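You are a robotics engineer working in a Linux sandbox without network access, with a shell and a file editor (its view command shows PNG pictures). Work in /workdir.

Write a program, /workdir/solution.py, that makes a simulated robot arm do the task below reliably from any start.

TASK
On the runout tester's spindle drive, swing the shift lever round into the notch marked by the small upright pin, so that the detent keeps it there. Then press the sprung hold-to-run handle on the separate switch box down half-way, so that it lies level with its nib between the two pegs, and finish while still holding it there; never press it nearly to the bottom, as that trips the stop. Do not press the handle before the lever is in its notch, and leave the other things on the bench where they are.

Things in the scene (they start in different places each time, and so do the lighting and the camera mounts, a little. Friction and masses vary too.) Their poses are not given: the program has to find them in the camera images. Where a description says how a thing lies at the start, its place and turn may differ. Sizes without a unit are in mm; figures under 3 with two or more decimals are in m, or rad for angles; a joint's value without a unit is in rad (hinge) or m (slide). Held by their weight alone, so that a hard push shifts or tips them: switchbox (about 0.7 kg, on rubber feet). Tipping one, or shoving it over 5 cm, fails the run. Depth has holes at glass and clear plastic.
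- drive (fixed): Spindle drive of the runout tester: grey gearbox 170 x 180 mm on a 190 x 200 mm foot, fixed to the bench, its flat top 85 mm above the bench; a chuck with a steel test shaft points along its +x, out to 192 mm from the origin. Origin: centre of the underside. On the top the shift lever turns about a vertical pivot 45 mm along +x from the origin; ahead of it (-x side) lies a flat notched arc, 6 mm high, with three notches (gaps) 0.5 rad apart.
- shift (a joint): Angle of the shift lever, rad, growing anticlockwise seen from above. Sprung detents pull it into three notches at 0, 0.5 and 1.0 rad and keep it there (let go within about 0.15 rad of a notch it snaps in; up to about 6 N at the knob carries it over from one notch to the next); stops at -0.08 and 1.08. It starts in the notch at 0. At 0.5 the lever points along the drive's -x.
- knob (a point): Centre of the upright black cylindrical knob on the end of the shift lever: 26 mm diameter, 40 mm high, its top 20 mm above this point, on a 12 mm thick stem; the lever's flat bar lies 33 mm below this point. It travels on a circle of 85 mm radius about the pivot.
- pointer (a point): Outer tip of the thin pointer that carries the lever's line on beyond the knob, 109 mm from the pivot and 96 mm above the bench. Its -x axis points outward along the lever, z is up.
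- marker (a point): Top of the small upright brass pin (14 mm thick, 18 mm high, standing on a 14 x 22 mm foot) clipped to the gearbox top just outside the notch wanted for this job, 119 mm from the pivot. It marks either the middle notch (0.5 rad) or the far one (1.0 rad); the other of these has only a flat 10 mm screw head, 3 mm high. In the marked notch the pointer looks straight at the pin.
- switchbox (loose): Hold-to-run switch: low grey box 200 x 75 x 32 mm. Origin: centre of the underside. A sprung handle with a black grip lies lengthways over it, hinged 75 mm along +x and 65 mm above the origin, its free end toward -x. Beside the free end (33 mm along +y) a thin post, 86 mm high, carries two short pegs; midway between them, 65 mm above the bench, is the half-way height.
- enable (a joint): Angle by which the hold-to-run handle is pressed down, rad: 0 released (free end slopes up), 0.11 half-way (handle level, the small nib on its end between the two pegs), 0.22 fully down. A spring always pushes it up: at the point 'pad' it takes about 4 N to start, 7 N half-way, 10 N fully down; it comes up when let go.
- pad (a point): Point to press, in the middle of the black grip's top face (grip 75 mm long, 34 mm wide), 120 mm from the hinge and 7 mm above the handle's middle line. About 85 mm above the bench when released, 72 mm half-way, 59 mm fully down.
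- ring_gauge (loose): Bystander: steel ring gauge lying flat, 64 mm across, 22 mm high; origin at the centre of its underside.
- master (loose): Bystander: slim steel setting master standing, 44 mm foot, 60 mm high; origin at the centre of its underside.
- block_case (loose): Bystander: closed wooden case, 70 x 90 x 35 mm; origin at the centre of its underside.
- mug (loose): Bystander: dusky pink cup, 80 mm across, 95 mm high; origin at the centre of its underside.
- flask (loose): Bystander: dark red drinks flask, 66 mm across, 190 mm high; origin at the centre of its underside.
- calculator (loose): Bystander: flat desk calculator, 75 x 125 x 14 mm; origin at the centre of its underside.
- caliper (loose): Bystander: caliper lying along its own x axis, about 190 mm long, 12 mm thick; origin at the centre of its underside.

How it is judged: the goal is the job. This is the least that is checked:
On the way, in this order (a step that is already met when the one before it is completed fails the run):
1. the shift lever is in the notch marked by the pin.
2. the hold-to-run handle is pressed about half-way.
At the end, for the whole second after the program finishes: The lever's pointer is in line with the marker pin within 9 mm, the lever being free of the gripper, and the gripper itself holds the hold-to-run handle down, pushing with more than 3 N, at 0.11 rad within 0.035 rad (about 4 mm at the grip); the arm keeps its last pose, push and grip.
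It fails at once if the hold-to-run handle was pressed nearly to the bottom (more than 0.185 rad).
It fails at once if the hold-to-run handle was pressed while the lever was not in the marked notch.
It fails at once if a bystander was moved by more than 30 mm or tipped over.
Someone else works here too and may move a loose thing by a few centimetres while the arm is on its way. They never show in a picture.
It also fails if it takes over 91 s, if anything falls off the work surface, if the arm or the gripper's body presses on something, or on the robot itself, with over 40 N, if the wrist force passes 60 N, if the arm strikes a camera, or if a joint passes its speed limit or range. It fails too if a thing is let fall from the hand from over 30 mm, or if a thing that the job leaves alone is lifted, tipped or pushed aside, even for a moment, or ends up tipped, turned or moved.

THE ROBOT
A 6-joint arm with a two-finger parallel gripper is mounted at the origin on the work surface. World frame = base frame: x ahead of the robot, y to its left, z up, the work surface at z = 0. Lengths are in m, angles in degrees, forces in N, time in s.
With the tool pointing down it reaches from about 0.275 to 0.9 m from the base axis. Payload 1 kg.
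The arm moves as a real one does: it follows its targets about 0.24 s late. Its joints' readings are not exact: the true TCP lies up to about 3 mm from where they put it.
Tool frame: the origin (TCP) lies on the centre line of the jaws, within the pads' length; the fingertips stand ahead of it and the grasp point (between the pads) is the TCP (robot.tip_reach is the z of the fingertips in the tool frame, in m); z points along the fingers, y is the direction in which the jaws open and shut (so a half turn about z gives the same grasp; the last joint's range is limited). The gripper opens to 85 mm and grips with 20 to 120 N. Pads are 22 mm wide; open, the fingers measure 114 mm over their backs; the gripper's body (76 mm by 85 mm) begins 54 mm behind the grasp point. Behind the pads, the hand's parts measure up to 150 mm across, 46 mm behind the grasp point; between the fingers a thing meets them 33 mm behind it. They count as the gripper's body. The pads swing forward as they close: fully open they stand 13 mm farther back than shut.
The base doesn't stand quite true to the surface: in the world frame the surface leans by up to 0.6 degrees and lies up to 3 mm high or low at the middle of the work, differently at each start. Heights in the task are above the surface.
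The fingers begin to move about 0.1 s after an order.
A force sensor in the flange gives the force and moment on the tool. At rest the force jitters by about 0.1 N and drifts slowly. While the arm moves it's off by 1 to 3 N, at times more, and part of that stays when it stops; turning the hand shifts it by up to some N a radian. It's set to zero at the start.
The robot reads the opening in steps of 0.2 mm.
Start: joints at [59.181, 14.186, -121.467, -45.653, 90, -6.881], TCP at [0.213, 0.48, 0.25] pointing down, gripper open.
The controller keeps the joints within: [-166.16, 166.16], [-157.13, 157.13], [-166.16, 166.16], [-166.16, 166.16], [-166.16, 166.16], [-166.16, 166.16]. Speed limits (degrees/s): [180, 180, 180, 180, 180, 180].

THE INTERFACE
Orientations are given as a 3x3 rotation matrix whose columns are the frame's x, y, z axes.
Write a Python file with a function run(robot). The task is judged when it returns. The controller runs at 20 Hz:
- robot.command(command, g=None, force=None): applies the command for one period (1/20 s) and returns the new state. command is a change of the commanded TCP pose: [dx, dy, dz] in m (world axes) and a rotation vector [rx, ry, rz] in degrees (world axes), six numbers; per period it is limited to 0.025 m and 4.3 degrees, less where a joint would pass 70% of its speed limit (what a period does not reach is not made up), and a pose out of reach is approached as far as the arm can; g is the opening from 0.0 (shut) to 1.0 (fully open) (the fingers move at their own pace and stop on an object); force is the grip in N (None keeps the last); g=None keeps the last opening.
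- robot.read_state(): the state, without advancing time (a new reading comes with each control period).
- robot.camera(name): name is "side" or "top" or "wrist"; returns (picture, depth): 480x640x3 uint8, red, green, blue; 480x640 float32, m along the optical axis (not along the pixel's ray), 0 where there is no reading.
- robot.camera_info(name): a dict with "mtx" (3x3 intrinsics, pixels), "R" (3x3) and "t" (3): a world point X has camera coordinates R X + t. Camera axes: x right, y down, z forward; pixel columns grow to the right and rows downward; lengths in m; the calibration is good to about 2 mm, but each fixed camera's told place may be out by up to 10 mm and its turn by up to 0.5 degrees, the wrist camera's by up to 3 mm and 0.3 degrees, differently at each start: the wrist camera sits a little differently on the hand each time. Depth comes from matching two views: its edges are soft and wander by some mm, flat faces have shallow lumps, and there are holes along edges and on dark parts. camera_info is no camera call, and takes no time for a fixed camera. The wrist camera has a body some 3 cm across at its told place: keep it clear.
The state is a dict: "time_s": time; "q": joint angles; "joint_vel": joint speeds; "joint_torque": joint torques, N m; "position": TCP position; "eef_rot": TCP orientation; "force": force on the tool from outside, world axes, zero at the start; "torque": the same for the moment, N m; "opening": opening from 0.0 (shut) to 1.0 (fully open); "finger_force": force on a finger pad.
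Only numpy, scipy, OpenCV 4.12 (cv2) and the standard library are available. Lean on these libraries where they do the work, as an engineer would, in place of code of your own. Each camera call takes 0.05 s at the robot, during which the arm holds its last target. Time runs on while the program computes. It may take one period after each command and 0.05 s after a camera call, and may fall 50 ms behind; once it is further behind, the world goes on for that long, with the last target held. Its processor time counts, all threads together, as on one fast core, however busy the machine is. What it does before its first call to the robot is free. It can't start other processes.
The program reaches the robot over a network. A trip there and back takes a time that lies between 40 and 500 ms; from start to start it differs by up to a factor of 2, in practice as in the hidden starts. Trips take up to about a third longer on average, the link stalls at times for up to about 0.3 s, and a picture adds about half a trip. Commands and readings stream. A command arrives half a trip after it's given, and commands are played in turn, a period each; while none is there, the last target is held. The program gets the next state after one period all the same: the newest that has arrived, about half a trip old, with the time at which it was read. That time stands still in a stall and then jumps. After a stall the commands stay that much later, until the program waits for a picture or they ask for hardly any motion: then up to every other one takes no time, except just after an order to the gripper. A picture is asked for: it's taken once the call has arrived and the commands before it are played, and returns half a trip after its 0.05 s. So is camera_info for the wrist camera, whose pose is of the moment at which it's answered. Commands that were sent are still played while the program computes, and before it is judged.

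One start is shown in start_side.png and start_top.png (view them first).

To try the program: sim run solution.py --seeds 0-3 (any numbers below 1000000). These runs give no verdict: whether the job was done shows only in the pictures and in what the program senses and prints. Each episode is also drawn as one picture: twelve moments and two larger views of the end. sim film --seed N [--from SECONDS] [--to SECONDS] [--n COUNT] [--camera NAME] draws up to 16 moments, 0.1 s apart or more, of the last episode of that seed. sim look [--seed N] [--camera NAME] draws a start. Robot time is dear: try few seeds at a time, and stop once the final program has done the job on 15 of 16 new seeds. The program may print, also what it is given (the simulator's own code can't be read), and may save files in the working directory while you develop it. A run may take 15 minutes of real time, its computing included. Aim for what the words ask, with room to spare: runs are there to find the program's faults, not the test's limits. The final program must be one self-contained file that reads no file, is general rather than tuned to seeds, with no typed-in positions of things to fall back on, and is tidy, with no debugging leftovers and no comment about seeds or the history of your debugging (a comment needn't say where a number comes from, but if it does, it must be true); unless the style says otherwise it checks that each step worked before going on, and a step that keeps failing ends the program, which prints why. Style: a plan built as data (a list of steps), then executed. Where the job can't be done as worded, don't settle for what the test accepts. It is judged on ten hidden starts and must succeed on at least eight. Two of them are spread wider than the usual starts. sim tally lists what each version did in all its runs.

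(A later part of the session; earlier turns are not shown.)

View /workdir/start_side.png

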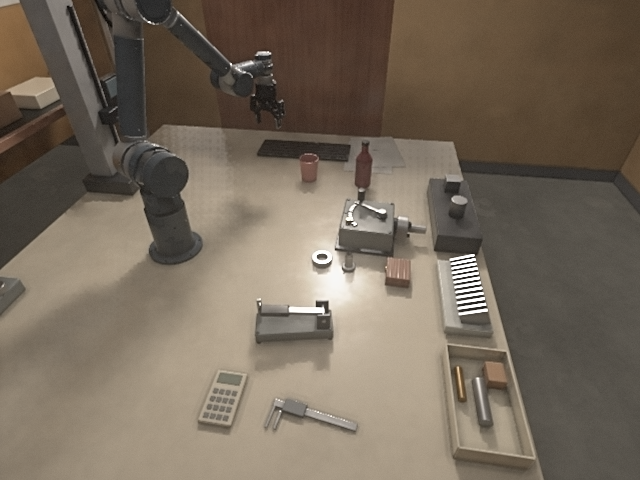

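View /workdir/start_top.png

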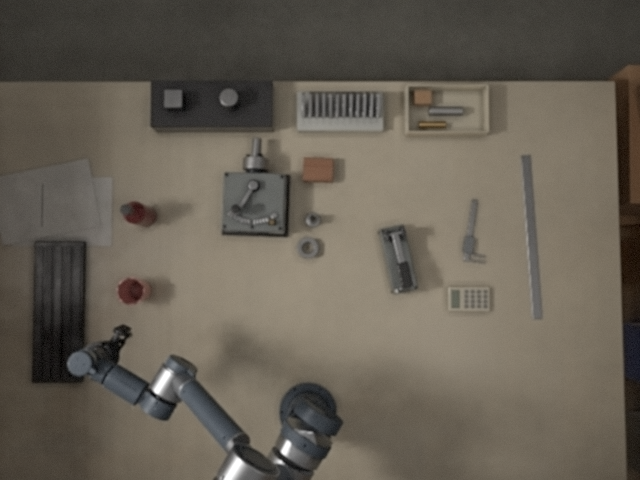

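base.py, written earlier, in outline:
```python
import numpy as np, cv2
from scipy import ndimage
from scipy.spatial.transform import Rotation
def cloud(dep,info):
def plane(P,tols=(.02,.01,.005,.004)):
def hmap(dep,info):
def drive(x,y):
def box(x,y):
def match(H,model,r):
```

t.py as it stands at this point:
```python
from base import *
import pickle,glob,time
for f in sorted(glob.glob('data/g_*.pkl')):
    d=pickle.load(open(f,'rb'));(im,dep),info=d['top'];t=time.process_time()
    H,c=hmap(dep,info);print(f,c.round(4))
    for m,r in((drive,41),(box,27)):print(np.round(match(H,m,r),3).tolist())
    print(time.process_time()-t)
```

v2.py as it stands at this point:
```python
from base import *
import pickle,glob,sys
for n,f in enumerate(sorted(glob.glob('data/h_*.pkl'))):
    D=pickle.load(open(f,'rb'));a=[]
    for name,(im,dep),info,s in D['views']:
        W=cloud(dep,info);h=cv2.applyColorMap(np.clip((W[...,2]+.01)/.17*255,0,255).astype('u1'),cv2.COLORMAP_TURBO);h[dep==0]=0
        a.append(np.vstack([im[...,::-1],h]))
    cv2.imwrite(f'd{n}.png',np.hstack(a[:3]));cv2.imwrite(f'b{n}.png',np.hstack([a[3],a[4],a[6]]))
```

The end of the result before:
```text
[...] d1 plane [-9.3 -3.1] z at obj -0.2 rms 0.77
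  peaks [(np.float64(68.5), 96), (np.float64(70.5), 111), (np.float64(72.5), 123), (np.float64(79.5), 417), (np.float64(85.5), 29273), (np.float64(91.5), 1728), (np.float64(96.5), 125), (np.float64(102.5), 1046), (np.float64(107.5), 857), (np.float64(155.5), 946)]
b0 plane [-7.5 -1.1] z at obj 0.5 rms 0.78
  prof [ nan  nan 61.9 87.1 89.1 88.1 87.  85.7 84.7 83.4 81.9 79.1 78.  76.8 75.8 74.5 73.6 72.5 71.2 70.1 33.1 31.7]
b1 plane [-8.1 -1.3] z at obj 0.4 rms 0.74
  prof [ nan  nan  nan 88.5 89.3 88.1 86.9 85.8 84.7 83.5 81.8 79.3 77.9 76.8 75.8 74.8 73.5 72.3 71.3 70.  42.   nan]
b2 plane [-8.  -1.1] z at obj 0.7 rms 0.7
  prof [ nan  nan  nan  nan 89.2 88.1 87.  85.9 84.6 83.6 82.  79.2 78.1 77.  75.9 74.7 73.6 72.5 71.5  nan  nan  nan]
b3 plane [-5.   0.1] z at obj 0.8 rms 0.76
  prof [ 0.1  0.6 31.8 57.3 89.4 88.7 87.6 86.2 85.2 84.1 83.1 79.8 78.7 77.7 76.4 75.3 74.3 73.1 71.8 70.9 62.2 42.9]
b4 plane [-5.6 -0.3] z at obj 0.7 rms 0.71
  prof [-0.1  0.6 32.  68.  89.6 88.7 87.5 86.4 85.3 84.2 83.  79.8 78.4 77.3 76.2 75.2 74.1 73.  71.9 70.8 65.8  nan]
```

```bash
cd /workdir; cat > t3.py <<'E'
from base import *
import pickle,glob
np.set_printoptions(linewidth=250,suppress=True,precision=1)
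D=pickle.load(open('data/h_6219.pkl','rb'));out=[]
for name,(im,dep),info,s in D['views']:
    if name not in('d0','b0','b3'):continue
    W=cloud(dep,info);P=W[dep>0];c=plane(P[::5],(.02,.008,.003,.002));h=P[:,2]-P[:,:2]@c[:2]-c[2]
    o=D['d'] if name[0]=='d' else D['b'];a=o[3]
    q=(P[:,:2]-o[1:3])@np.array([[np.cos(a),-np.sin(a)],[np.sin(a),np.cos(a)]])
    k=(abs(q)<.15).all(1)&(abs(h-(.085 if name[0]=='d' else .032))<.002)&((abs(q[:,0])<.095)|(name[0]=='b'))&((abs(q[:,1])<.06)|(name[0]=='d'))
    (cx,cy),sz,an=cv2.minAreaRect((q[k]*1e3).astype('f4'));print(name,cx,cy,sz,an)
    an=np.radians((an+45)%90-45);q=(q-np.array([cx,cy])/1e3)@np.array([[np.cos(an),-np.sin(an)],[np.sin(an),np.cos(an)]])
    img=np.zeros((800,1100,3),'u1');k=np.argsort(h);k=k[h[k]<.17]
    col=cv2.applyColorMap(np.clip(h/.11*255,0,255).astype('u1')[:,None],cv2.COLORMAP_TURBO)[:,0]
    for i in k:cv2.circle(img,(int(440+q[i,0]*4000),int(400-q[i,1]*4000)),2,col[i].tolist(),-1)
    for x in range(-100,161,20):cv2.line(img,(440+4*x,0),(440+4*x,800),(255,255,255),1);cv2.putText(img,str(x),(442+4*x,215),0,.45,(255,255,255))
    for y in range(-100,101,20):cv2.line(img,(0,400-4*y),(1100,400-4*y),(255,255,255),1);cv2.putText(img,str(y),(2,398-4*y),0,.45,(255,255,255))
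    out.append(img if name[0]=='d' else img[190:610])
    if name=='b0':
        for x in(.075,.03,-.045,-.088):print(x,np.array([np.median(h[k])*1e3 if (k:=(abs(q[:,1]-y)<.001)&(abs(q[:,0]-x)<.003)&(h<.1)).sum()>1 else np.nan for y in np.arange(-.042,.043,.002)]))
cv2.imwrite('a.png',np.vstack(out))
E
python3 t3.py
```

View /workdir/a.png

```text
d0 3.6448516845703125 -17.823753356933594 (183.57772827148438, 176.6487274169922) 2.003664970397949
b0 -6.6434326171875 -17.662662506103516 (76.80038452148438, 224.30337524414062) 87.74042510986328
0.075 [ 5.9 15.3 28.8  nan  nan 51.3 65.  68.5 77.6 80.1 80.2 73.6 41.9 32.3 34.7 44.6 58.  66.5 71.1 71.7 71.6 71.6 71.7 71.5 71.3 71.5 67.8 33.1 32.2 32.8 32.5 33.5 76.  80.4 80.4 79.5 59.8 34.6 32.4 31.5 24.1  6.1  0.6]
0.03 [ 7.3 10.3 19.3 26.8 31.4 32.5 32.4 32.2 32.1 32.1 32.2 32.4 32.2 32.9 35.9 47.  58.6 73.2 76.2 76.5 76.4 76.7 76.4 76.4 76.4 76.2 61.9 32.8 32.7 32.1 32.3 32.4 32.6 32.7 32.3 32.5 32.8 32.5 32.2 30.5 23.5  9.   0.6]
-0.045 [10.  12.8 22.2 29.9 31.9 32.  32.3 32.5 33.7 42.3 55.1 62.5 72.7 85.5 86.4 87.3 87.1 87.6 87.4 87.2 87.6 87.  87.  87.2 87.1 87.2 86.9 87.2 86.4 76.5 33.2 32.6 31.9 32.2 32.  32.1 31.9 31.8 31.8 27.5 10.8  1.4  0.2]
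-0.088 [ 7.7 18.2 27.6 31.6 33.3 33.5 33.5 31.9  nan 39.5  nan 49.4  nan  nan  nan 61.9 57.7  nan  nan  nan 60.7  nan  nan  nan 59.3 56.8 52.9  nan  nan 37.  32.  31.4 36.2 33.6 34.2 37.   nan 76.1 80.4 61.1  9.4  1.  -0. ]
b3 17.770957946777344 1.2673072814941406 (111.8144302368164, 219.58029174804688) 88.05038452148438
```

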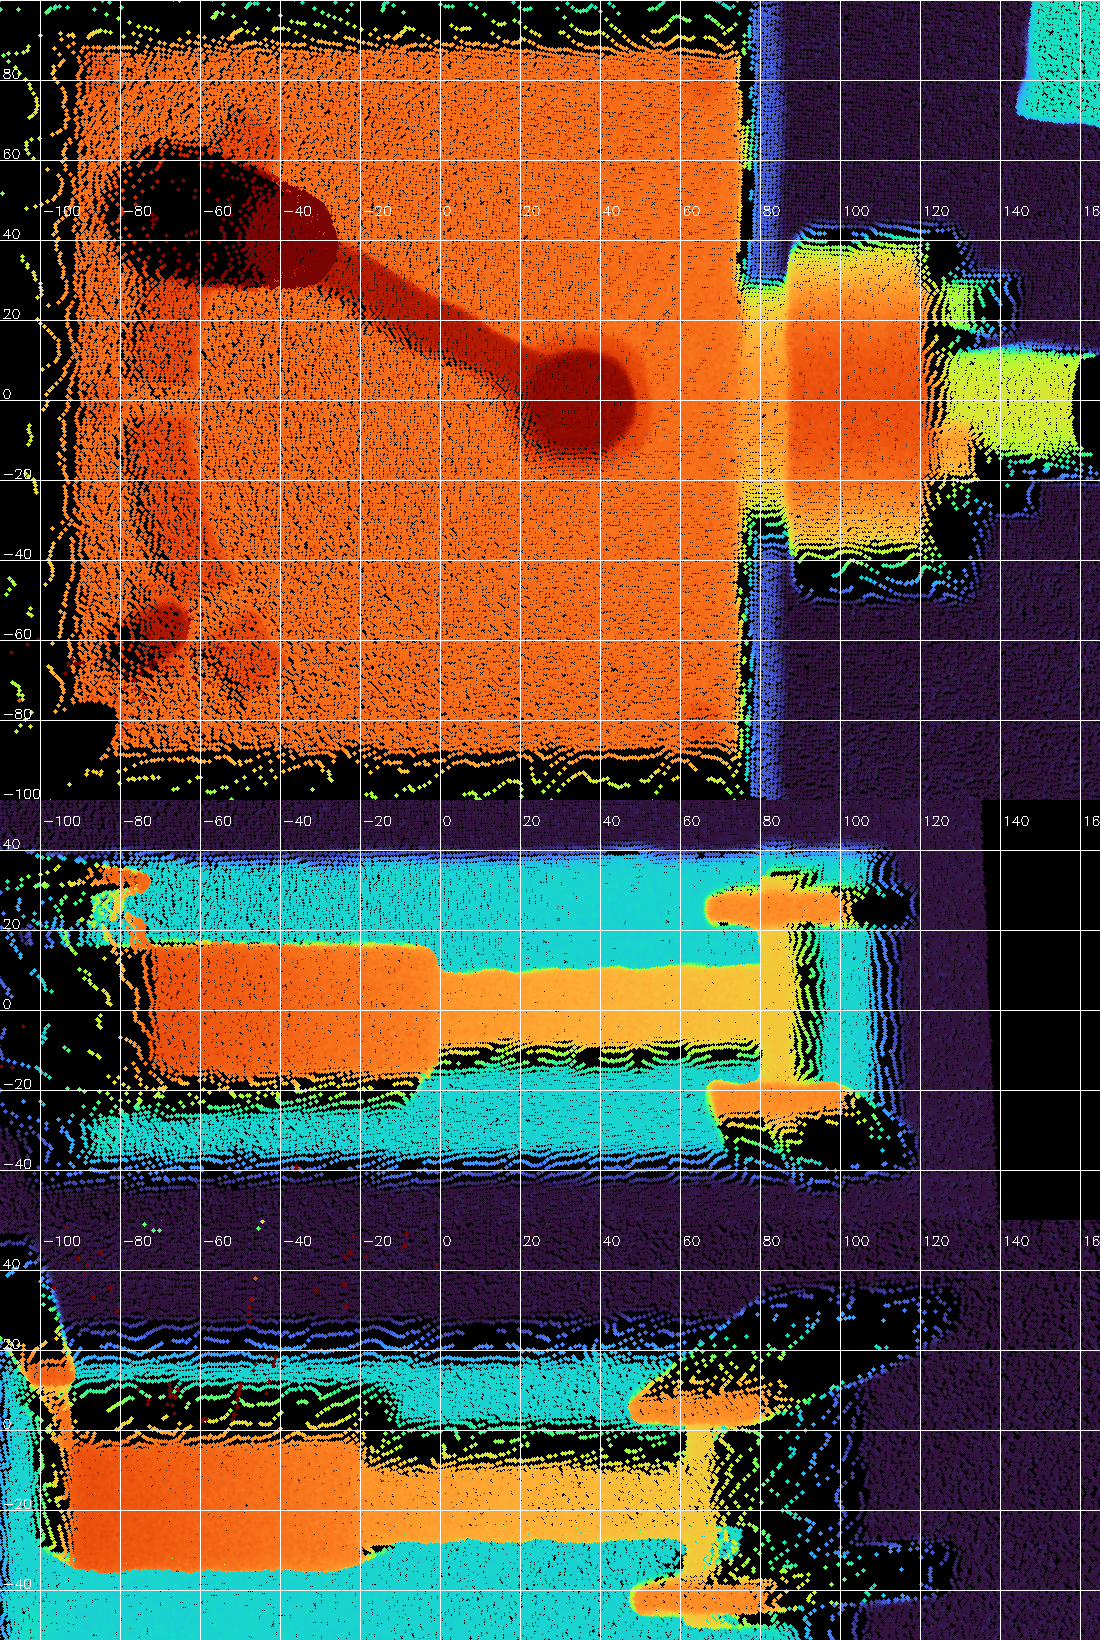

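```bash
cd /workdir; cat > solution.py <<'E'
"""Shift the spindle drive into the marked notch, then hold the hold-to-run handle half-way down.

The top camera finds the two machines roughly; everything that is touched is measured with the wrist
camera. The job is the list PLAN at the end of the file. Lengths are in m and angles in rad, and a
"height" is measured from the bench plane fitted in the same picture.
"""
from collections import namedtuple
from functools import partial

import cv2
import numpy as np
from scipy import ndimage
from scipy.spatial.transform import Rotation

# Drive, in its own frame.
PIVOT_X = 0.045
LEVER_RADIUS = 0.085
PIN_RADIUS = 0.119
MIDDLE_NOTCH, FAR_NOTCH = 0.5, 1.0
DRIVE_TOP, HUB_TOP, KNOB_TOP = 0.085, 0.107, 0.155

# Switch box, in its own frame.
HINGE_X, HINGE_HEIGHT = 0.075, 0.065
PAD_X = -0.045
PAD_ARM = HINGE_X - PAD_X
GRIP_HALF_LENGTH = 0.0375
GRIP_RISE, BAR_RISE = 0.007, 0.005      # top faces above the handle's middle line
HALF_WAY = 0.11

# Motion.
PERIOD = 0.05
JAW_SPAN = 0.085
JAWS_CLEAR, JAWS_CAGE = 0.055, 0.032    # openings: to pass over the knob, and to lead it loosely
TRAVEL_Z = 0.27                         # the fingertips clear the tallest bystander
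DRIVE_VIEW_Z = 0.24
KNOB_TCP_HEIGHT = 0.142
HOVER_GAP = 0.018                       # fingertips above the released pad
FORCE_LIMIT = 25.0
LAST_RETRY_TIME = 72.0

UP = np.array([0.0, 0.0, 1.0])


class StepFailed(Exception):
    """A step did not have the effect it should."""


def require(condition, reason):
    if not condition:
        raise StepFailed(reason)


# ---------------------------------------------------------------- geometry

def wrap(angle):
    return (angle + np.pi) % (2 * np.pi) - np.pi


def heading(angle):
    return np.array([np.cos(angle), np.sin(angle)])


def bearing(vector):
    return np.arctan2(vector[1], vector[0])


def pointing_down(yaw):
    """Tool orientation with the fingers down and the x axis (the camera's side) along yaw."""
    c, s = heading(yaw)
    return np.array([[c, s, 0.0], [s, -c, 0.0], [0.0, 0.0, -1.0]])


def easy_yaw(yaw, xy):
    """Of yaw and its half turn, the one that keeps the last joint nearer the middle of its range."""
    return yaw if abs(wrap(yaw - bearing(xy))) <= np.pi / 2 else wrap(yaw + np.pi)


class Pose(namedtuple("Pose", "xy yaw")):
    """Place and turn of a thing standing on the bench."""

    def axes(self):
        return np.array([heading(self.yaw), heading(self.yaw + np.pi / 2)])

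    def to_world(self, x, y):
        return self.xy + np.array([x, y]) @ self.axes()

    def to_local(self, xy):
        return (xy - self.xy) @ self.axes().T


# ---------------------------------------------------------------- perception

def back_project(depth, info):
    """World point of every pixel."""
    mtx = info["mtx"]
    rows, cols = np.indices(depth.shape)
    in_camera = np.dstack([(cols - mtx[0, 2]) / mtx[0, 0] * depth,
                           (rows - mtx[1, 2]) / mtx[1, 1] * depth, depth])
    return (in_camera - info["t"]) @ info["R"]


class Scan:
    """A point cloud as positions on the bench and heights above it."""

    def __init__(self, points, bench_bands):
        low = points[np.abs(points[:, 2]) < 0.03][::5]
        require(len(low) > 500, "too little of the bench is in view")
        terms = np.c_[low[:, :2], np.ones(len(low))]
        self.plane = np.array([0.0, 0.0, np.median(low[:, 2])])
        for band in bench_bands:
            near = np.abs(terms @ self.plane - low[:, 2]) < band
            self.plane = np.linalg.lstsq(terms[near], low[near, 2], rcond=None)[0]
        self.xy = points[:, :2]
        self.height = points[:, 2] - self.bench_z(self.xy)

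    def bench_z(self, xy):
        return xy @ self.plane[:2] + self.plane[2]

    def point_at(self, xy, height):
        return np.r_[xy, self.bench_z(xy) + height]

    def height_map(self, corner, shape, cell):
        """Mean height in each cell of a grid, and which cells were seen."""
        index = np.round((self.xy - corner) / cell).astype(int)
        keep = ((index >= 0) & (index < shape)).all(axis=1) & (self.height < 0.2)
        flat = np.ravel_multi_index(index[keep].T, shape)
        count = np.bincount(flat, minlength=np.prod(shape))
        total = np.bincount(flat, np.clip(self.height[keep], 0.0, 0.11), np.prod(shape))
        return ((total / np.maximum(count, 1)).reshape(shape).astype(np.float32),
                (count > 0).reshape(shape).astype(np.float32))

    def disc_centre(self, around, reach, low, high):
        """Centre of a round top face between two heights near a point, or None."""
        on_face = ((self.height > low) & (self.height < high)
                   & (np.linalg.norm(self.xy - around, axis=1) < reach))
        if on_face.sum() < 25:
            return None
        face = self.xy[on_face]
        spread = np.linalg.norm(face - np.median(face, axis=0), axis=1)
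        face = face[spread < 1.8 * np.median(spread)]
        moments = cv2.moments(cv2.convexHull((face * 1000).astype(np.float32)))
        return np.array([moments["m10"], moments["m01"]]) / moments["m00"] / 1000


def top_scan(robot):
    _, depth = robot.camera("top")
    points = back_project(depth, robot.camera_info("top"))[depth > 0]
    return Scan(points[(points[:, 0] > 0.1) & (np.abs(points[:, 1]) < 0.8)], (0.02, 0.01, 0.005, 0.005))


def wrist_scan(robot):
    """The level faces that the wrist camera sees, without the hand and the smeared depth edges."""
    _, depth = robot.camera("wrist")
    points = back_project(depth, robot.camera_info("wrist"))
    state = robot.read_state()
    seen = depth > 0
    x, y, z = np.moveaxis((points - state["position"]) @ state["eef_rot"], 2, 0)
    hand = seen & (np.abs(x) < 0.05) & (np.abs(y) < np.where(z < -0.01, 0.09, 0.06)) & (z < robot.tip_reach - 0.007)
    hand = ndimage.maximum_filter(hand, 15)
    highest = ndimage.maximum_filter(np.where(seen, points[..., 2], -np.inf), 3)
    lowest = ndimage.minimum_filter(np.where(seen, points[..., 2], np.inf), 3)
    return Scan(points[seen & ~hand & (highest - lowest < 0.004)], (0.012, 0.006, 0.003, 0.002))


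def drive_model(x, y):
    """Height of the drive over its own frame, and the area in which that height is to be expected."""
    height = np.zeros_like(x)
    height[(x > 0) & (x < 0.192) & (np.abs(y) < 0.012)] = 0.06
    height[(x > 0) & (x < 0.130) & (np.abs(y) < 0.035)] = 0.08
    height[(np.abs(x) < 0.085) & (np.abs(y) < 0.09)] = DRIVE_TOP
    height[np.hypot(x - PIVOT_X, y) < 0.014] = HUB_TOP
    area = ((np.abs(x) < 0.11) & (np.abs(y) < 0.115)) | ((x > 0) & (x < 0.2) & (np.abs(y) < 0.055))
    return height, area


def handle_top(x, pressed):
    """Height of the handle's top face at x when it is pressed by an angle."""
    rise = np.where(x < PAD_X + GRIP_HALF_LENGTH, GRIP_RISE, BAR_RISE)
    return HINGE_HEIGHT + rise + (HINGE_X - x) * np.tan(HALF_WAY - pressed)


def box_model(x, y, pressed=0.0):
    """Height of the switch box over its own frame, and the area in which that height is to be expected."""
    height = np.zeros_like(x)
    height[(np.abs(x) < 0.1) & (np.abs(y) < 0.0375)] = 0.032
    grip = (np.abs(x - PAD_X) < GRIP_HALF_LENGTH) & (np.abs(y) < 0.017)
    bar = (x > PAD_X) & (x < HINGE_X) & (np.abs(y) < 0.01)
    axle = (np.abs(x - HINGE_X) < 0.005) & (np.abs(y) < 0.03)
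    handle = grip | bar | axle
    height[handle] = handle_top(x[handle], pressed)
    height[(np.abs(x - HINGE_X) < 0.017) & (np.abs(np.abs(y) - 0.024) < 0.004)] = 0.08      # hinge cheeks
    height[np.hypot(x + 0.088, y - 0.033) < 0.005] = 0.086                                  # post
    return height, (np.abs(x) < 0.118) & (np.abs(y) < 0.055)


def match(scan, model, radius, centre, half_span, yaws, cell, blur):
    """Slide and turn a height model over a scan; returns the best pose and its rms misfit."""
    unseen_cost = 0.008 ** 2
    half = int(np.ceil(radius / cell))
    steps = np.ceil(np.broadcast_to(half_span, 2) / cell).astype(int)
    height, seen = scan.height_map(centre - (steps + half) * cell, tuple(2 * (steps + half) + 1), cell)
    offsets = np.moveaxis(np.mgrid[-half:half + 1, -half:half + 1], 0, 2) * cell
    squares = seen * height ** 2 + (1 - seen) * unseen_cost
    correlate = partial(cv2.matchTemplate, method=cv2.TM_CCORR)
    best_pose, best_cost = None, np.inf
    for yaw in yaws:
        local = Pose(np.zeros(2), yaw).to_local(offsets)
        expected, area = model(local[..., 0], local[..., 1])
        area = area.astype(np.float32)
        expected = cv2.GaussianBlur(expected.astype(np.float32), (0, 0), blur / cell) * area
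        cost = (correlate(squares, area) - 2 * correlate(height, expected)
                + correlate(seen, expected ** 2)) / area.sum()
        index = np.unravel_index(cost.argmin(), cost.shape)
        if cost[index] < best_cost:
            best_pose, best_cost = Pose(centre + (index - steps) * cell, wrap(yaw)), cost[index]
    return best_pose, np.sqrt(max(best_cost, 0.0))


def find_on_bench(scan, model, radius):
    """Rough pose of a thing anywhere within the arm's reach."""
    return match(scan, model, radius, np.array([0.53, 0.0]), (0.27, 0.6),
                 np.radians(np.arange(0, 360, 6)), cell=0.005, blur=0.004)


def find_near(scan, model, radius, guess, half_span, turns_deg):
    """Fine pose of a thing near a guess, trying the given turns from it."""
    return match(scan, model, radius, guess.xy, half_span, guess.yaw + np.radians(turns_deg),
                 cell=0.002, blur=0.001)


def handle_angle(scan, box):
    """Angle by which the handle is pressed, from the slope of its top faces."""
    x, y = box.to_local(scan.xy).T
    on_bar = (x > PAD_X + GRIP_HALF_LENGTH + 0.008) & (x < HINGE_X - 0.008) & (np.abs(y) < 0.006)
    on_grip = (np.abs(x - PAD_X) < GRIP_HALF_LENGTH - 0.007) & (np.abs(y) < 0.012)
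    top = (on_bar | on_grip) & (scan.height > 0.05) & (scan.height < 0.095)
    require((top & on_bar).sum() > 100 and (top & on_grip).sum() > 100, "too little of the handle is in view")
    terms = np.c_[HINGE_X - x[top], np.ones(top.sum())]
    lift = scan.height[top] - handle_top(x[top], HALF_WAY)
    inliers = np.ones(len(lift), bool)
    for _ in range(4):
        line = np.linalg.lstsq(terms[inliers], lift[inliers], rcond=None)[0]
        misfit = np.abs(terms @ line - lift)
        inliers = misfit < 3 * np.median(misfit)
    require(abs(line[1]) < 0.004, "the handle's top face does not run through the hinge")
    return HALF_WAY - np.arctan(line[0])


# ---------------------------------------------------------------- motion

class Arm:
    """Smooth moves with the tool pointing down."""

    def __init__(self, robot):
        self.robot = robot
        self.state = robot.read_state()
        self.adopt_measured_pose()

    def adopt_measured_pose(self):
        self.position = self.state["position"].copy()
        self.rotation = self.state["eef_rot"].copy()

    @property
    def yaw(self):
        return bearing(self.rotation[:, 0])

    def tick(self, command=(0.0,) * 6, force_zero=None):
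        self.state = self.robot.command(command)
        if force_zero is not None:
            load = np.linalg.norm(self.state["force"] - force_zero)
            require(load < FORCE_LIMIT, f"unexpected load of {load:.0f} N on the hand")

    def follow(self, path, duration, guarded=False):
        """Stream path(s) -> (position, rotation) for s from 0 to 1, easing in and out."""
        force_zero = self.state["force"].copy() if guarded else None
        for t in np.linspace(0, 1, int(max(duration, 0.4) / PERIOD) + 1)[1:]:
            position, rotation = path(t * t * (3 - 2 * t))
            turn = Rotation.from_matrix(rotation @ self.rotation.T).as_rotvec(degrees=True)
            command = np.r_[position - self.position, turn]
            self.position, self.rotation = position, rotation
            self.tick(command, force_zero)

    def move(self, goal, yaw, speed=0.25, guarded=False):
        """Move in cylindrical coordinates about the base, so long moves swing round it."""
        start, end = (np.array([np.hypot(p[0], p[1]), bearing(p), p[2]]) for p in (self.position, goal))
        start_yaw = self.yaw
        sweep = end[1] - start[1]
        turn = wrap(yaw - end[1]) - wrap(start_yaw - start[1]) + sweep
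        lean = Rotation.from_matrix(self.rotation @ pointing_down(start_yaw).T).as_rotvec()

        def path(s):
            radius, azimuth, z = start + s * (end - start)
            rotation = Rotation.from_rotvec((1 - s) * lean).as_matrix() @ pointing_down(start_yaw + s * turn)
            return np.r_[radius * heading(azimuth), z], rotation

        length = np.linalg.norm((end - start) * [1.0, max(start[0], end[0]), 1.0])
        self.follow(path, max(length / speed, abs(turn) / 0.8, abs(turn - sweep) / 1.0), guarded)

    def move_to_z(self, z, speed=0.15, guarded=False):
        self.move(np.r_[self.position[:2], z], self.yaw, speed, guarded)

    def travel(self, goal, yaw):
        """Go to a pose by way of the travel height."""
        if np.linalg.norm(goal[:2] - self.position[:2]) > 0.1:
            if self.position[2] < TRAVEL_Z - 0.005:
                self.move_to_z(TRAVEL_Z)
            self.move(np.r_[goal[:2], TRAVEL_Z], yaw)
        self.move(goal, yaw, speed=0.12)

    def swing(self, pivot, angle):
        """Turn the hand about a vertical axis through pivot."""
        centre = np.r_[pivot, 0.0]
        spoke, rotation = self.position - centre, self.rotation

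        def path(s):
            turn = Rotation.from_rotvec(s * angle * UP).as_matrix()
            return centre + turn @ spoke, turn @ rotation

        self.follow(path, abs(angle) / 0.4, guarded=True)

    def set_jaws(self, width):
        self.state = self.robot.command(np.zeros(6), g=width / JAW_SPAN, force=20.0)

    def settle(self):
        """Wait out the link and the servo lag, until the arm and the fingers stand still."""
        began = self.state["time_s"]
        trail = []
        while self.state["time_s"] < began + 3.0:
            self.tick()
            now = self.state["time_s"]
            reading = np.r_[self.state["position"], self.state["opening"] * JAW_SPAN]
            trail.append((now, reading))
            earlier = [old for time, old in trail if time <= now - 0.2]
            if now > began + 1.0 and earlier and np.linalg.norm(reading - earlier[-1]) < 0.0004:
                break
        miss = np.linalg.norm(self.state["position"] - self.position)
        self.adopt_measured_pose()
        require(miss < 0.012, f"the arm stopped {miss * 1000:.0f} mm from its target")


# ---------------------------------------------------------------- the job

class Job:
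    """The steps of the plan, and what they have found out so far."""

    def __init__(self, robot):
        self.robot = robot
        self.arm = Arm(robot)
        self.scan = None            # latest wrist scan
        self.drive = self.box = None
        self.pivot = self.knob = None
        self.pin_bearing = None     # direction from the pivot to the marker pin
        self.pressed = 0.0

    def note(self, text):
        print(f"[{self.arm.state['time_s']:5.1f} s] {text}")

    def look(self):
        self.arm.settle()
        self.scan = wrist_scan(self.robot)
        self.arm.tick()

    def look_down_at(self, xy, yaw, z):
        """View a place from above, with it in the part of the picture that the fingers leave free."""
        self.arm.travel(np.r_[xy - 0.055 * heading(yaw), z], yaw)
        self.look()

    def back_off(self):
        self.arm.move_to_z(max(self.arm.position[2], DRIVE_VIEW_Z), speed=0.1)

    def survey(self):
        scan = top_scan(self.robot)
        self.drive, drive_misfit = find_on_bench(scan, drive_model, 0.21)
        self.box, box_misfit = find_on_bench(scan, box_model, 0.132)
        self.arm.tick()
        self.note(f"drive near {self.drive.xy.round(3)} (misfit {drive_misfit * 1000:.0f} mm), "
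                  f"switch box near {self.box.xy.round(3)} (misfit {box_misfit * 1000:.0f} mm)")
        require(drive_misfit < 0.025, "no drive in the top view")
        require(box_misfit < 0.018, "no switch box in the top view")

    # The shift lever.

    def view_drive(self):
        self.arm.set_jaws(JAW_SPAN)
        self.look_down_at(self.drive.xy, easy_yaw(self.drive.yaw, self.drive.xy), DRIVE_VIEW_Z)

    def locate_lever(self):
        pivot = self.scan.disc_centre(self.drive.to_world(PIVOT_X, 0), 0.025, HUB_TOP - 0.0025, HUB_TOP + 0.005)
        require(pivot is not None, "the lever's hub is not in view")
        knob = self.scan.disc_centre(pivot, LEVER_RADIUS + 0.025, KNOB_TOP - 0.004, KNOB_TOP + 0.006)
        require(knob is not None, "the lever's knob is not in view")
        length = np.linalg.norm(knob - pivot)
        require(abs(length - LEVER_RADIUS) < 0.005, f"hub and knob appear {length * 1000:.0f} mm apart")
        self.pivot, self.knob = pivot, knob

    def lever_offset(self):
        """Angle through which the lever has still to turn to point at the pin."""
        return wrap(self.pin_bearing - bearing(self.knob - self.pivot))

    def measure_drive(self):
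        self.view_drive()
        self.drive, misfit = find_near(self.scan, drive_model, 0.21, self.drive, 0.04, np.arange(-12, 13, 1.5))
        require(misfit < 0.018, f"the drive fits its model only within {misfit * 1000:.0f} mm")
        self.locate_lever()
        pins = {}
        for notch in (MIDDLE_NOTCH, FAR_NOTCH):
            seat = self.pivot + PIN_RADIUS * heading(self.drive.yaw + np.pi + notch - MIDDLE_NOTCH)
            pin = self.scan.disc_centre(seat, 0.013, DRIVE_TOP + 0.015, DRIVE_TOP + 0.028)
            if pin is not None:
                pins[notch] = pin
        require(len(pins) == 1, f"{len(pins)} marker pins seen instead of one")
        notch, pin = pins.popitem()
        self.pin_bearing = bearing(pin - self.pivot)
        self.note(f"the pin marks the notch at {notch} rad, {self.lever_offset():.3f} rad from the lever "
                  f"(misfit {misfit * 1000:.0f} mm)")

    def shift_lever(self):
        """Lead the knob round between slightly open jaws, which leaves it free to follow its own circle."""
        arm = self.arm
        yaw = easy_yaw(bearing(self.pivot - self.knob) + self.lever_offset() / 2, self.knob) - self.lever_offset() / 2
        arm.set_jaws(JAWS_CLEAR)
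        arm.travel(self.scan.point_at(self.knob, KNOB_TOP + 0.04), yaw)
        arm.settle()
        arm.move(self.scan.point_at(self.knob, KNOB_TCP_HEIGHT), yaw, speed=0.05, guarded=True)
        arm.set_jaws(JAWS_CAGE)
        arm.settle()
        arm.swing(self.pivot, self.lever_offset())
        arm.settle()
        arm.set_jaws(JAWS_CLEAR)
        arm.settle()
        arm.move_to_z(arm.position[2] + 0.06, speed=0.1)

    def check_lever(self):
        self.view_drive()
        self.locate_lever()
        offset = self.lever_offset()
        self.note(f"the free lever points {offset:+.3f} rad from the pin")
        require(abs(offset) < 0.05, "the lever is not in the marked notch")

    # The hold-to-run handle.

    def pad(self):
        return self.box.to_world(PAD_X, 0)

    def pad_miss(self):
        return np.linalg.norm(self.pad() - self.arm.position[:2])

    def press_yaw(self):
        """Jaws along the handle: the hand stays over the box and the camera sees the handle's whole length."""
        across = self.box.yaw + np.pi / 2
        if abs(wrap(self.arm.yaw - across)) > np.pi / 2:
            across += np.pi
        return across

    def tcp_over_pad(self, pressed, gap=0.0):
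        """TCP position that puts the shut fingertips a gap above the pad, the handle being at that angle."""
        return self.scan.point_at(self.pad(), handle_top(PAD_X, pressed) + self.robot.tip_reach + gap)

    def locate_box(self, half_span, turns_deg):
        box, misfit = find_near(self.scan, partial(box_model, pressed=self.pressed), 0.132,
                                self.box, half_span, turns_deg)
        require(misfit < 0.013, f"the switch box fits its model only within {misfit * 1000:.0f} mm")
        self.box = box
        self.pressed = handle_angle(self.scan, box)
        self.note(f"switch box at {box.xy.round(3)} (misfit {misfit * 1000:.0f} mm), "
                  f"handle at {self.pressed:.3f} rad")

    def measure_box(self):
        self.pressed = 0.0
        self.arm.set_jaws(0.0)
        self.look_down_at(self.box.xy, easy_yaw(self.box.yaw + np.pi / 2, self.box.xy), TRAVEL_Z)
        turns = np.arange(-30, 31, 3)
        self.locate_box(0.08, np.r_[turns, turns + 180])

    def hover_over_pad(self):
        """Line up just above the pad, looking again on arrival since the box may have been moved."""
        for _ in range(3):
            self.arm.move(self.tcp_over_pad(0.0, HOVER_GAP), self.press_yaw(), speed=0.1)
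            self.look()
            self.locate_box(0.06, np.arange(-24, 25, 1.5))
            if self.pad_miss() < 0.008 and abs(wrap(self.press_yaw() - self.arm.yaw)) < 0.12:
                require(abs(self.pressed) < 0.03, "the untouched handle does not look released")
                return
        raise StepFailed("the switch box does not stay under the hand")

    def press_half_way(self):
        """Press part of the way by dead reckoning, then close in on the angle that the camera sees."""
        arm = self.arm
        free_force = arm.state["force"].copy()
        floor = self.tcp_over_pad(HALF_WAY)[2] - 0.008
        arm.move(self.tcp_over_pad(0.4 * HALF_WAY), self.press_yaw(), speed=0.025, guarded=True)
        for _ in range(6):
            self.look()
            self.locate_box(0.05, np.arange(-12, 13, 1.5))
            require(self.pad_miss() < 0.012, "the fingertips are off the middle of the grip")
            shortfall = HALF_WAY - self.pressed
            if abs(shortfall) < 0.008:
                break
            z = arm.position[2] - np.clip(0.95 * shortfall * PAD_ARM, -0.008, 0.008)
            require(z > floor, "the handle does not follow the fingertips")
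            arm.move_to_z(z, speed=0.012, guarded=True)
        self.note(f"pushing with {(arm.state['force'] - free_force)[2]:.1f} N")

    def check_hold(self):
        self.look()
        self.locate_box(0.01, np.arange(-3, 4, 1.5))
        require(abs(self.pressed - HALF_WAY) < 0.02, "the handle is not held half-way")


# A step that fails is followed by backing off upward and going on from its retry_from.
Step = namedtuple("Step", "name action retry_from")
MAX_FAILURES = 3

PLAN = [
    Step("survey the bench", Job.survey, retry_from="survey the bench"),
    Step("measure the drive", Job.measure_drive, retry_from="measure the drive"),
    Step("shift the lever", Job.shift_lever, retry_from="check the lever"),
    Step("check the lever", Job.check_lever, retry_from="shift the lever"),
    Step("measure the switch box", Job.measure_box, retry_from="measure the switch box"),
    Step("hover over the pad", Job.hover_over_pad, retry_from="measure the switch box"),
    Step("press half-way", Job.press_half_way, retry_from="measure the switch box"),
    Step("check the hold", Job.check_hold, retry_from="measure the switch box"),
]


def run(robot):
    job = Job(robot)
    names = [step.name for step in PLAN]
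    failures = dict.fromkeys(names, 0)
    index = 0
    while index < len(PLAN):
        step = PLAN[index]
        try:
            step.action(job)
            index += 1
        except StepFailed as reason:
            job.note(f"'{step.name}' failed: {reason}")
            failures[step.name] += 1
            job.back_off()
            if failures[step.name] >= MAX_FAILURES or job.arm.state["time_s"] > LAST_RETRY_TIME:
                job.note(f"giving up at '{step.name}': {reason}")
                return
            index = names.index(step.retry_from)
    job.note("done: the lever is in the marked notch and the handle is held half-way")
E
cat > t4.py <<'E'
import solution as S,pickle,glob,numpy as np,time
from functools import partial
class R:
    tip_reach=.019
    def __init__(s,im,info,st=None):s.a=im,info,st
    def camera(s,n):return s.a[0]
    def camera_info(s,n):return s.a[1]
    def read_state(s):return s.a[2]
for f in sorted(glob.glob('data/g_*.pkl')):
    d=pickle.load(open(f,'rb'));t=time.process_time();sc=S.top_scan(R(*d['top']))
    print(S.find_on_bench(sc,S.drive_model,.21),S.find_on_bench(sc,S.box_model,.132),time.process_time()-t)
    # runner-up box elsewhere
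    b,_=S.find_on_bench(sc,S.box_model,.132);sc.height[np.linalg.norm(sc.xy-b.xy,axis=1)<.13]=0;print('   2nd',S.find_on_bench(sc,S.box_model,.132))
for f in sorted(glob.glob('data/h_*.pkl')):
    D=pickle.load(open(f,'rb'))
    for name,im,info,st in D['views']:
        t=time.process_time();sc=S.wrist_scan(R(im,info,st));o=D[name[0]];g=S.Pose(np.array(o[1:3]),o[3])
        if name[0]=='d':
            p,m=S.find_near(sc,S.drive_model,.21,g,.04,np.arange(-12,13,1.5))
            pv=sc.disc_centre(p.to_world(.045,0),.025,.1045,.112);k=sc.disc_centre(pv,.11,.151,.161)
            pins=[sc.disc_centre(pv+.119*S.heading(p.yaw+np.pi+n-.5),.013,.1,.113) for n in(.5,1)]
            print(name,p,round(m,4),p.to_local(pv).round(4),np.linalg.norm(k-pv).round(4),[None if q is None else (np.linalg.norm(q-pv).round(4),S.wrap(S.bearing(q-pv)-S.bearing(k-pv)).round(3)) for q in pins],time.process_time()-t)
        else:
            tu=np.arange(-30,31,3);p,m=S.find_near(sc,S.box_model,.132,g,.08,np.r_[tu,tu+180]);t=time.process_time()-t
            print(name,p,round(m,4),S.handle_angle(sc,p).round(4),'flip',S.find_near(sc,S.box_model,.132,g,.08,tu+180)[1],t)
E
python3 t4.py | sed 's/np.float..//g'
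```

```text
(Pose(xy=array([ 0.455, -0.37 ]), yaw=(0.2094395102393194)), (0.012731967)) (Pose(xy=array([0.46, 0.3 ]), yaw=(-0.20943951023932073)), (0.008397348)) 0.23300642900000001
   2nd (Pose(xy=array([0.26 , 0.555]), yaw=(-0.4188790204786379)), (0.019408824))
(Pose(xy=array([ 0.52 , -0.265]), yaw=(-0.20943951023932073)), (0.01201997)) (Pose(xy=array([0.52, 0.34]), yaw=(-0.20943951023932073)), (0.008354823)) 0.22486867199999994
   2nd (Pose(xy=array([0.485, 0.52 ]), yaw=(2.617993877991495)), (0.023019357))
(Pose(xy=array([0.605, 0.26 ]), yaw=(-0.4188790204786379)), (0.012272214)) (Pose(xy=array([ 0.535, -0.265]), yaw=(-0.20943951023932073)), (0.008036725)) 0.21432071600000002
   2nd (Pose(xy=array([0.26 , 0.545]), yaw=(-0.4188790204786379)), (0.019114185))
(Pose(xy=array([0.53, 0.13]), yaw=(-0.5235987755982983)), (0.013367181)) (Pose(xy=array([ 0.57 , -0.265]), yaw=(-0.20943951023932073)), (0.008260822)) 0.2192168889999997
   2nd (Pose(xy=array([0.26 , 0.565]), yaw=(-0.5235987755982983)), (0.024199307))
(Pose(xy=array([ 0.55, -0.37]), yaw=(-0.5235987755982983)), (0.012861277)) (Pose(xy=array([0.445, 0.34 ]), yaw=(0.3141592653589793)), (0.009055443)) 0.22198984
   2nd (Pose(xy=array([0.28, 0.55]), yaw=(-0.10471975511966036)), (0.022516238))
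(Pose(xy=array([ 0.595, -0.14 ]), yaw=(0.41887902047863923)), (0.0120311575)) (Pose(xy=array([0.485, 0.195]), yaw=(-0.10471975511966036)), (0.0068430253)) 0.2176898869999997
   2nd (Pose(xy=array([0.26, 0.57]), yaw=(-0.20943951023932073)), (0.025486486))
d0 Pose(xy=array([0.519, 0.126]), yaw=(-0.47123889803846897)) 0.0067 [0.0421 0.0005] 0.0823 [((0.116), (0.508)), None] 0.1607991529999997
d1 Pose(xy=array([0.517, 0.128]), yaw=(-0.47123889803846897)) 0.0066 [ 0.0444 -0.0005] 0.0825 [((0.117), (0.49)), None] 0.15867228099999986
b0 Pose(xy=array([ 0.557, -0.264]), yaw=(-0.2094395102393194)) 0.0055 -0.0001 flip 0.015123033 0.22221088100000008
b1 Pose(xy=array([ 0.557, -0.264]), yaw=(-0.2094395102393194)) 0.006 -0.0002 flip 0.013679973 0.2387657240000003
b2 Pose(xy=array([ 0.557, -0.264]), yaw=(-0.2094395102393194)) 0.0063 0.0002 flip 0.012549699 0.22770302699999956
b3 Pose(xy=array([ 0.559, -0.26 ]), yaw=(-0.2094395102393194)) 0.007 0.0012 flip 0.013890245 0.22179117999999942
b4 Pose(xy=array([ 0.559, -0.26 ]), yaw=(-0.2094395102393194)) 0.0079 0.0004 flip 0.013569633 0.22519299400000037
d0 Pose(xy=array([ 0.536, -0.376]), yaw=(-0.49741883681838406)) 0.0067 [0.0414 0.0004] 0.0826 [((0.1162), (0.504)), None] 0.15914483199999996
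d1 Pose(xy=array([ 0.534, -0.374]), yaw=(-0.47123889803846897)) 0.0067 [ 0.0443 -0.0012] 0.0832 [((0.1175), (0.504)), None] 0.1615555749999995
b0 Pose(xy=array([0.429, 0.332]), yaw=(0.36651914291880905)) 0.0062 -0.0013 flip 0.015323334 0.22048736800000057
b1 Pose(xy=array([0.447, 0.322]), yaw=(0.41887902047863923)) 0.0065 -0.0017 flip 0.01364879 0.2408271150000001
b2 Pose(xy=array([0.445, 0.322]), yaw=(0.41887902047863923)) 0.0067 -0.0016 flip 0.013024669 0.22861702500000014
b3 Pose(xy=array([0.447, 0.33 ]), yaw=(0.36651914291880905)) 0.0072 -0.0029 flip 0.014372262 0.22166489099999964
b4 Pose(xy=array([0.447, 0.33 ]), yaw=(0.36651914291880905)) 0.0083 -0.0025 flip 0.011518458 0.2343657400000012
d0 Pose(xy=array([ 0.597, -0.158]), yaw=(0.4450589592585539)) 0.0067 [ 0.0441 -0.0007] 0.0825 [None, ((0.118), (1.018))] 0.1635656369999996
d1 Pose(xy=array([ 0.597, -0.158]), yaw=(0.4450589592585539)) 0.0066 [ 0.0443 -0.0006] 0.0833 [None, ((0.1179), (1.006))] 0.16620680900000018
b0 Pose(xy=array([0.485, 0.177]), yaw=(-0.15707963267948966)) 0.0064 -0.0029 flip 0.015395588 0.2308644770000008
b1 Pose(xy=array([0.485, 0.177]), yaw=(-0.10471975511965992)) 0.0067 -0.0035 flip 0.0141983535 0.2293801250000005
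b2 Pose(xy=array([0.485, 0.177]), yaw=(-0.10471975511965992)) 0.0071 -0.0025 flip 0.013011193 0.2356907029999995
b3 Pose(xy=array([0.489, 0.179]), yaw=(-0.15707963267948966)) 0.0069 -0.0019 flip 0.014754458 0.23717339299999907
b4 Pose(xy=array([0.489, 0.179]), yaw=(-0.15707963267948966)) 0.0078 -0.0026 flip 0.014884583 0.2354824690000008
```

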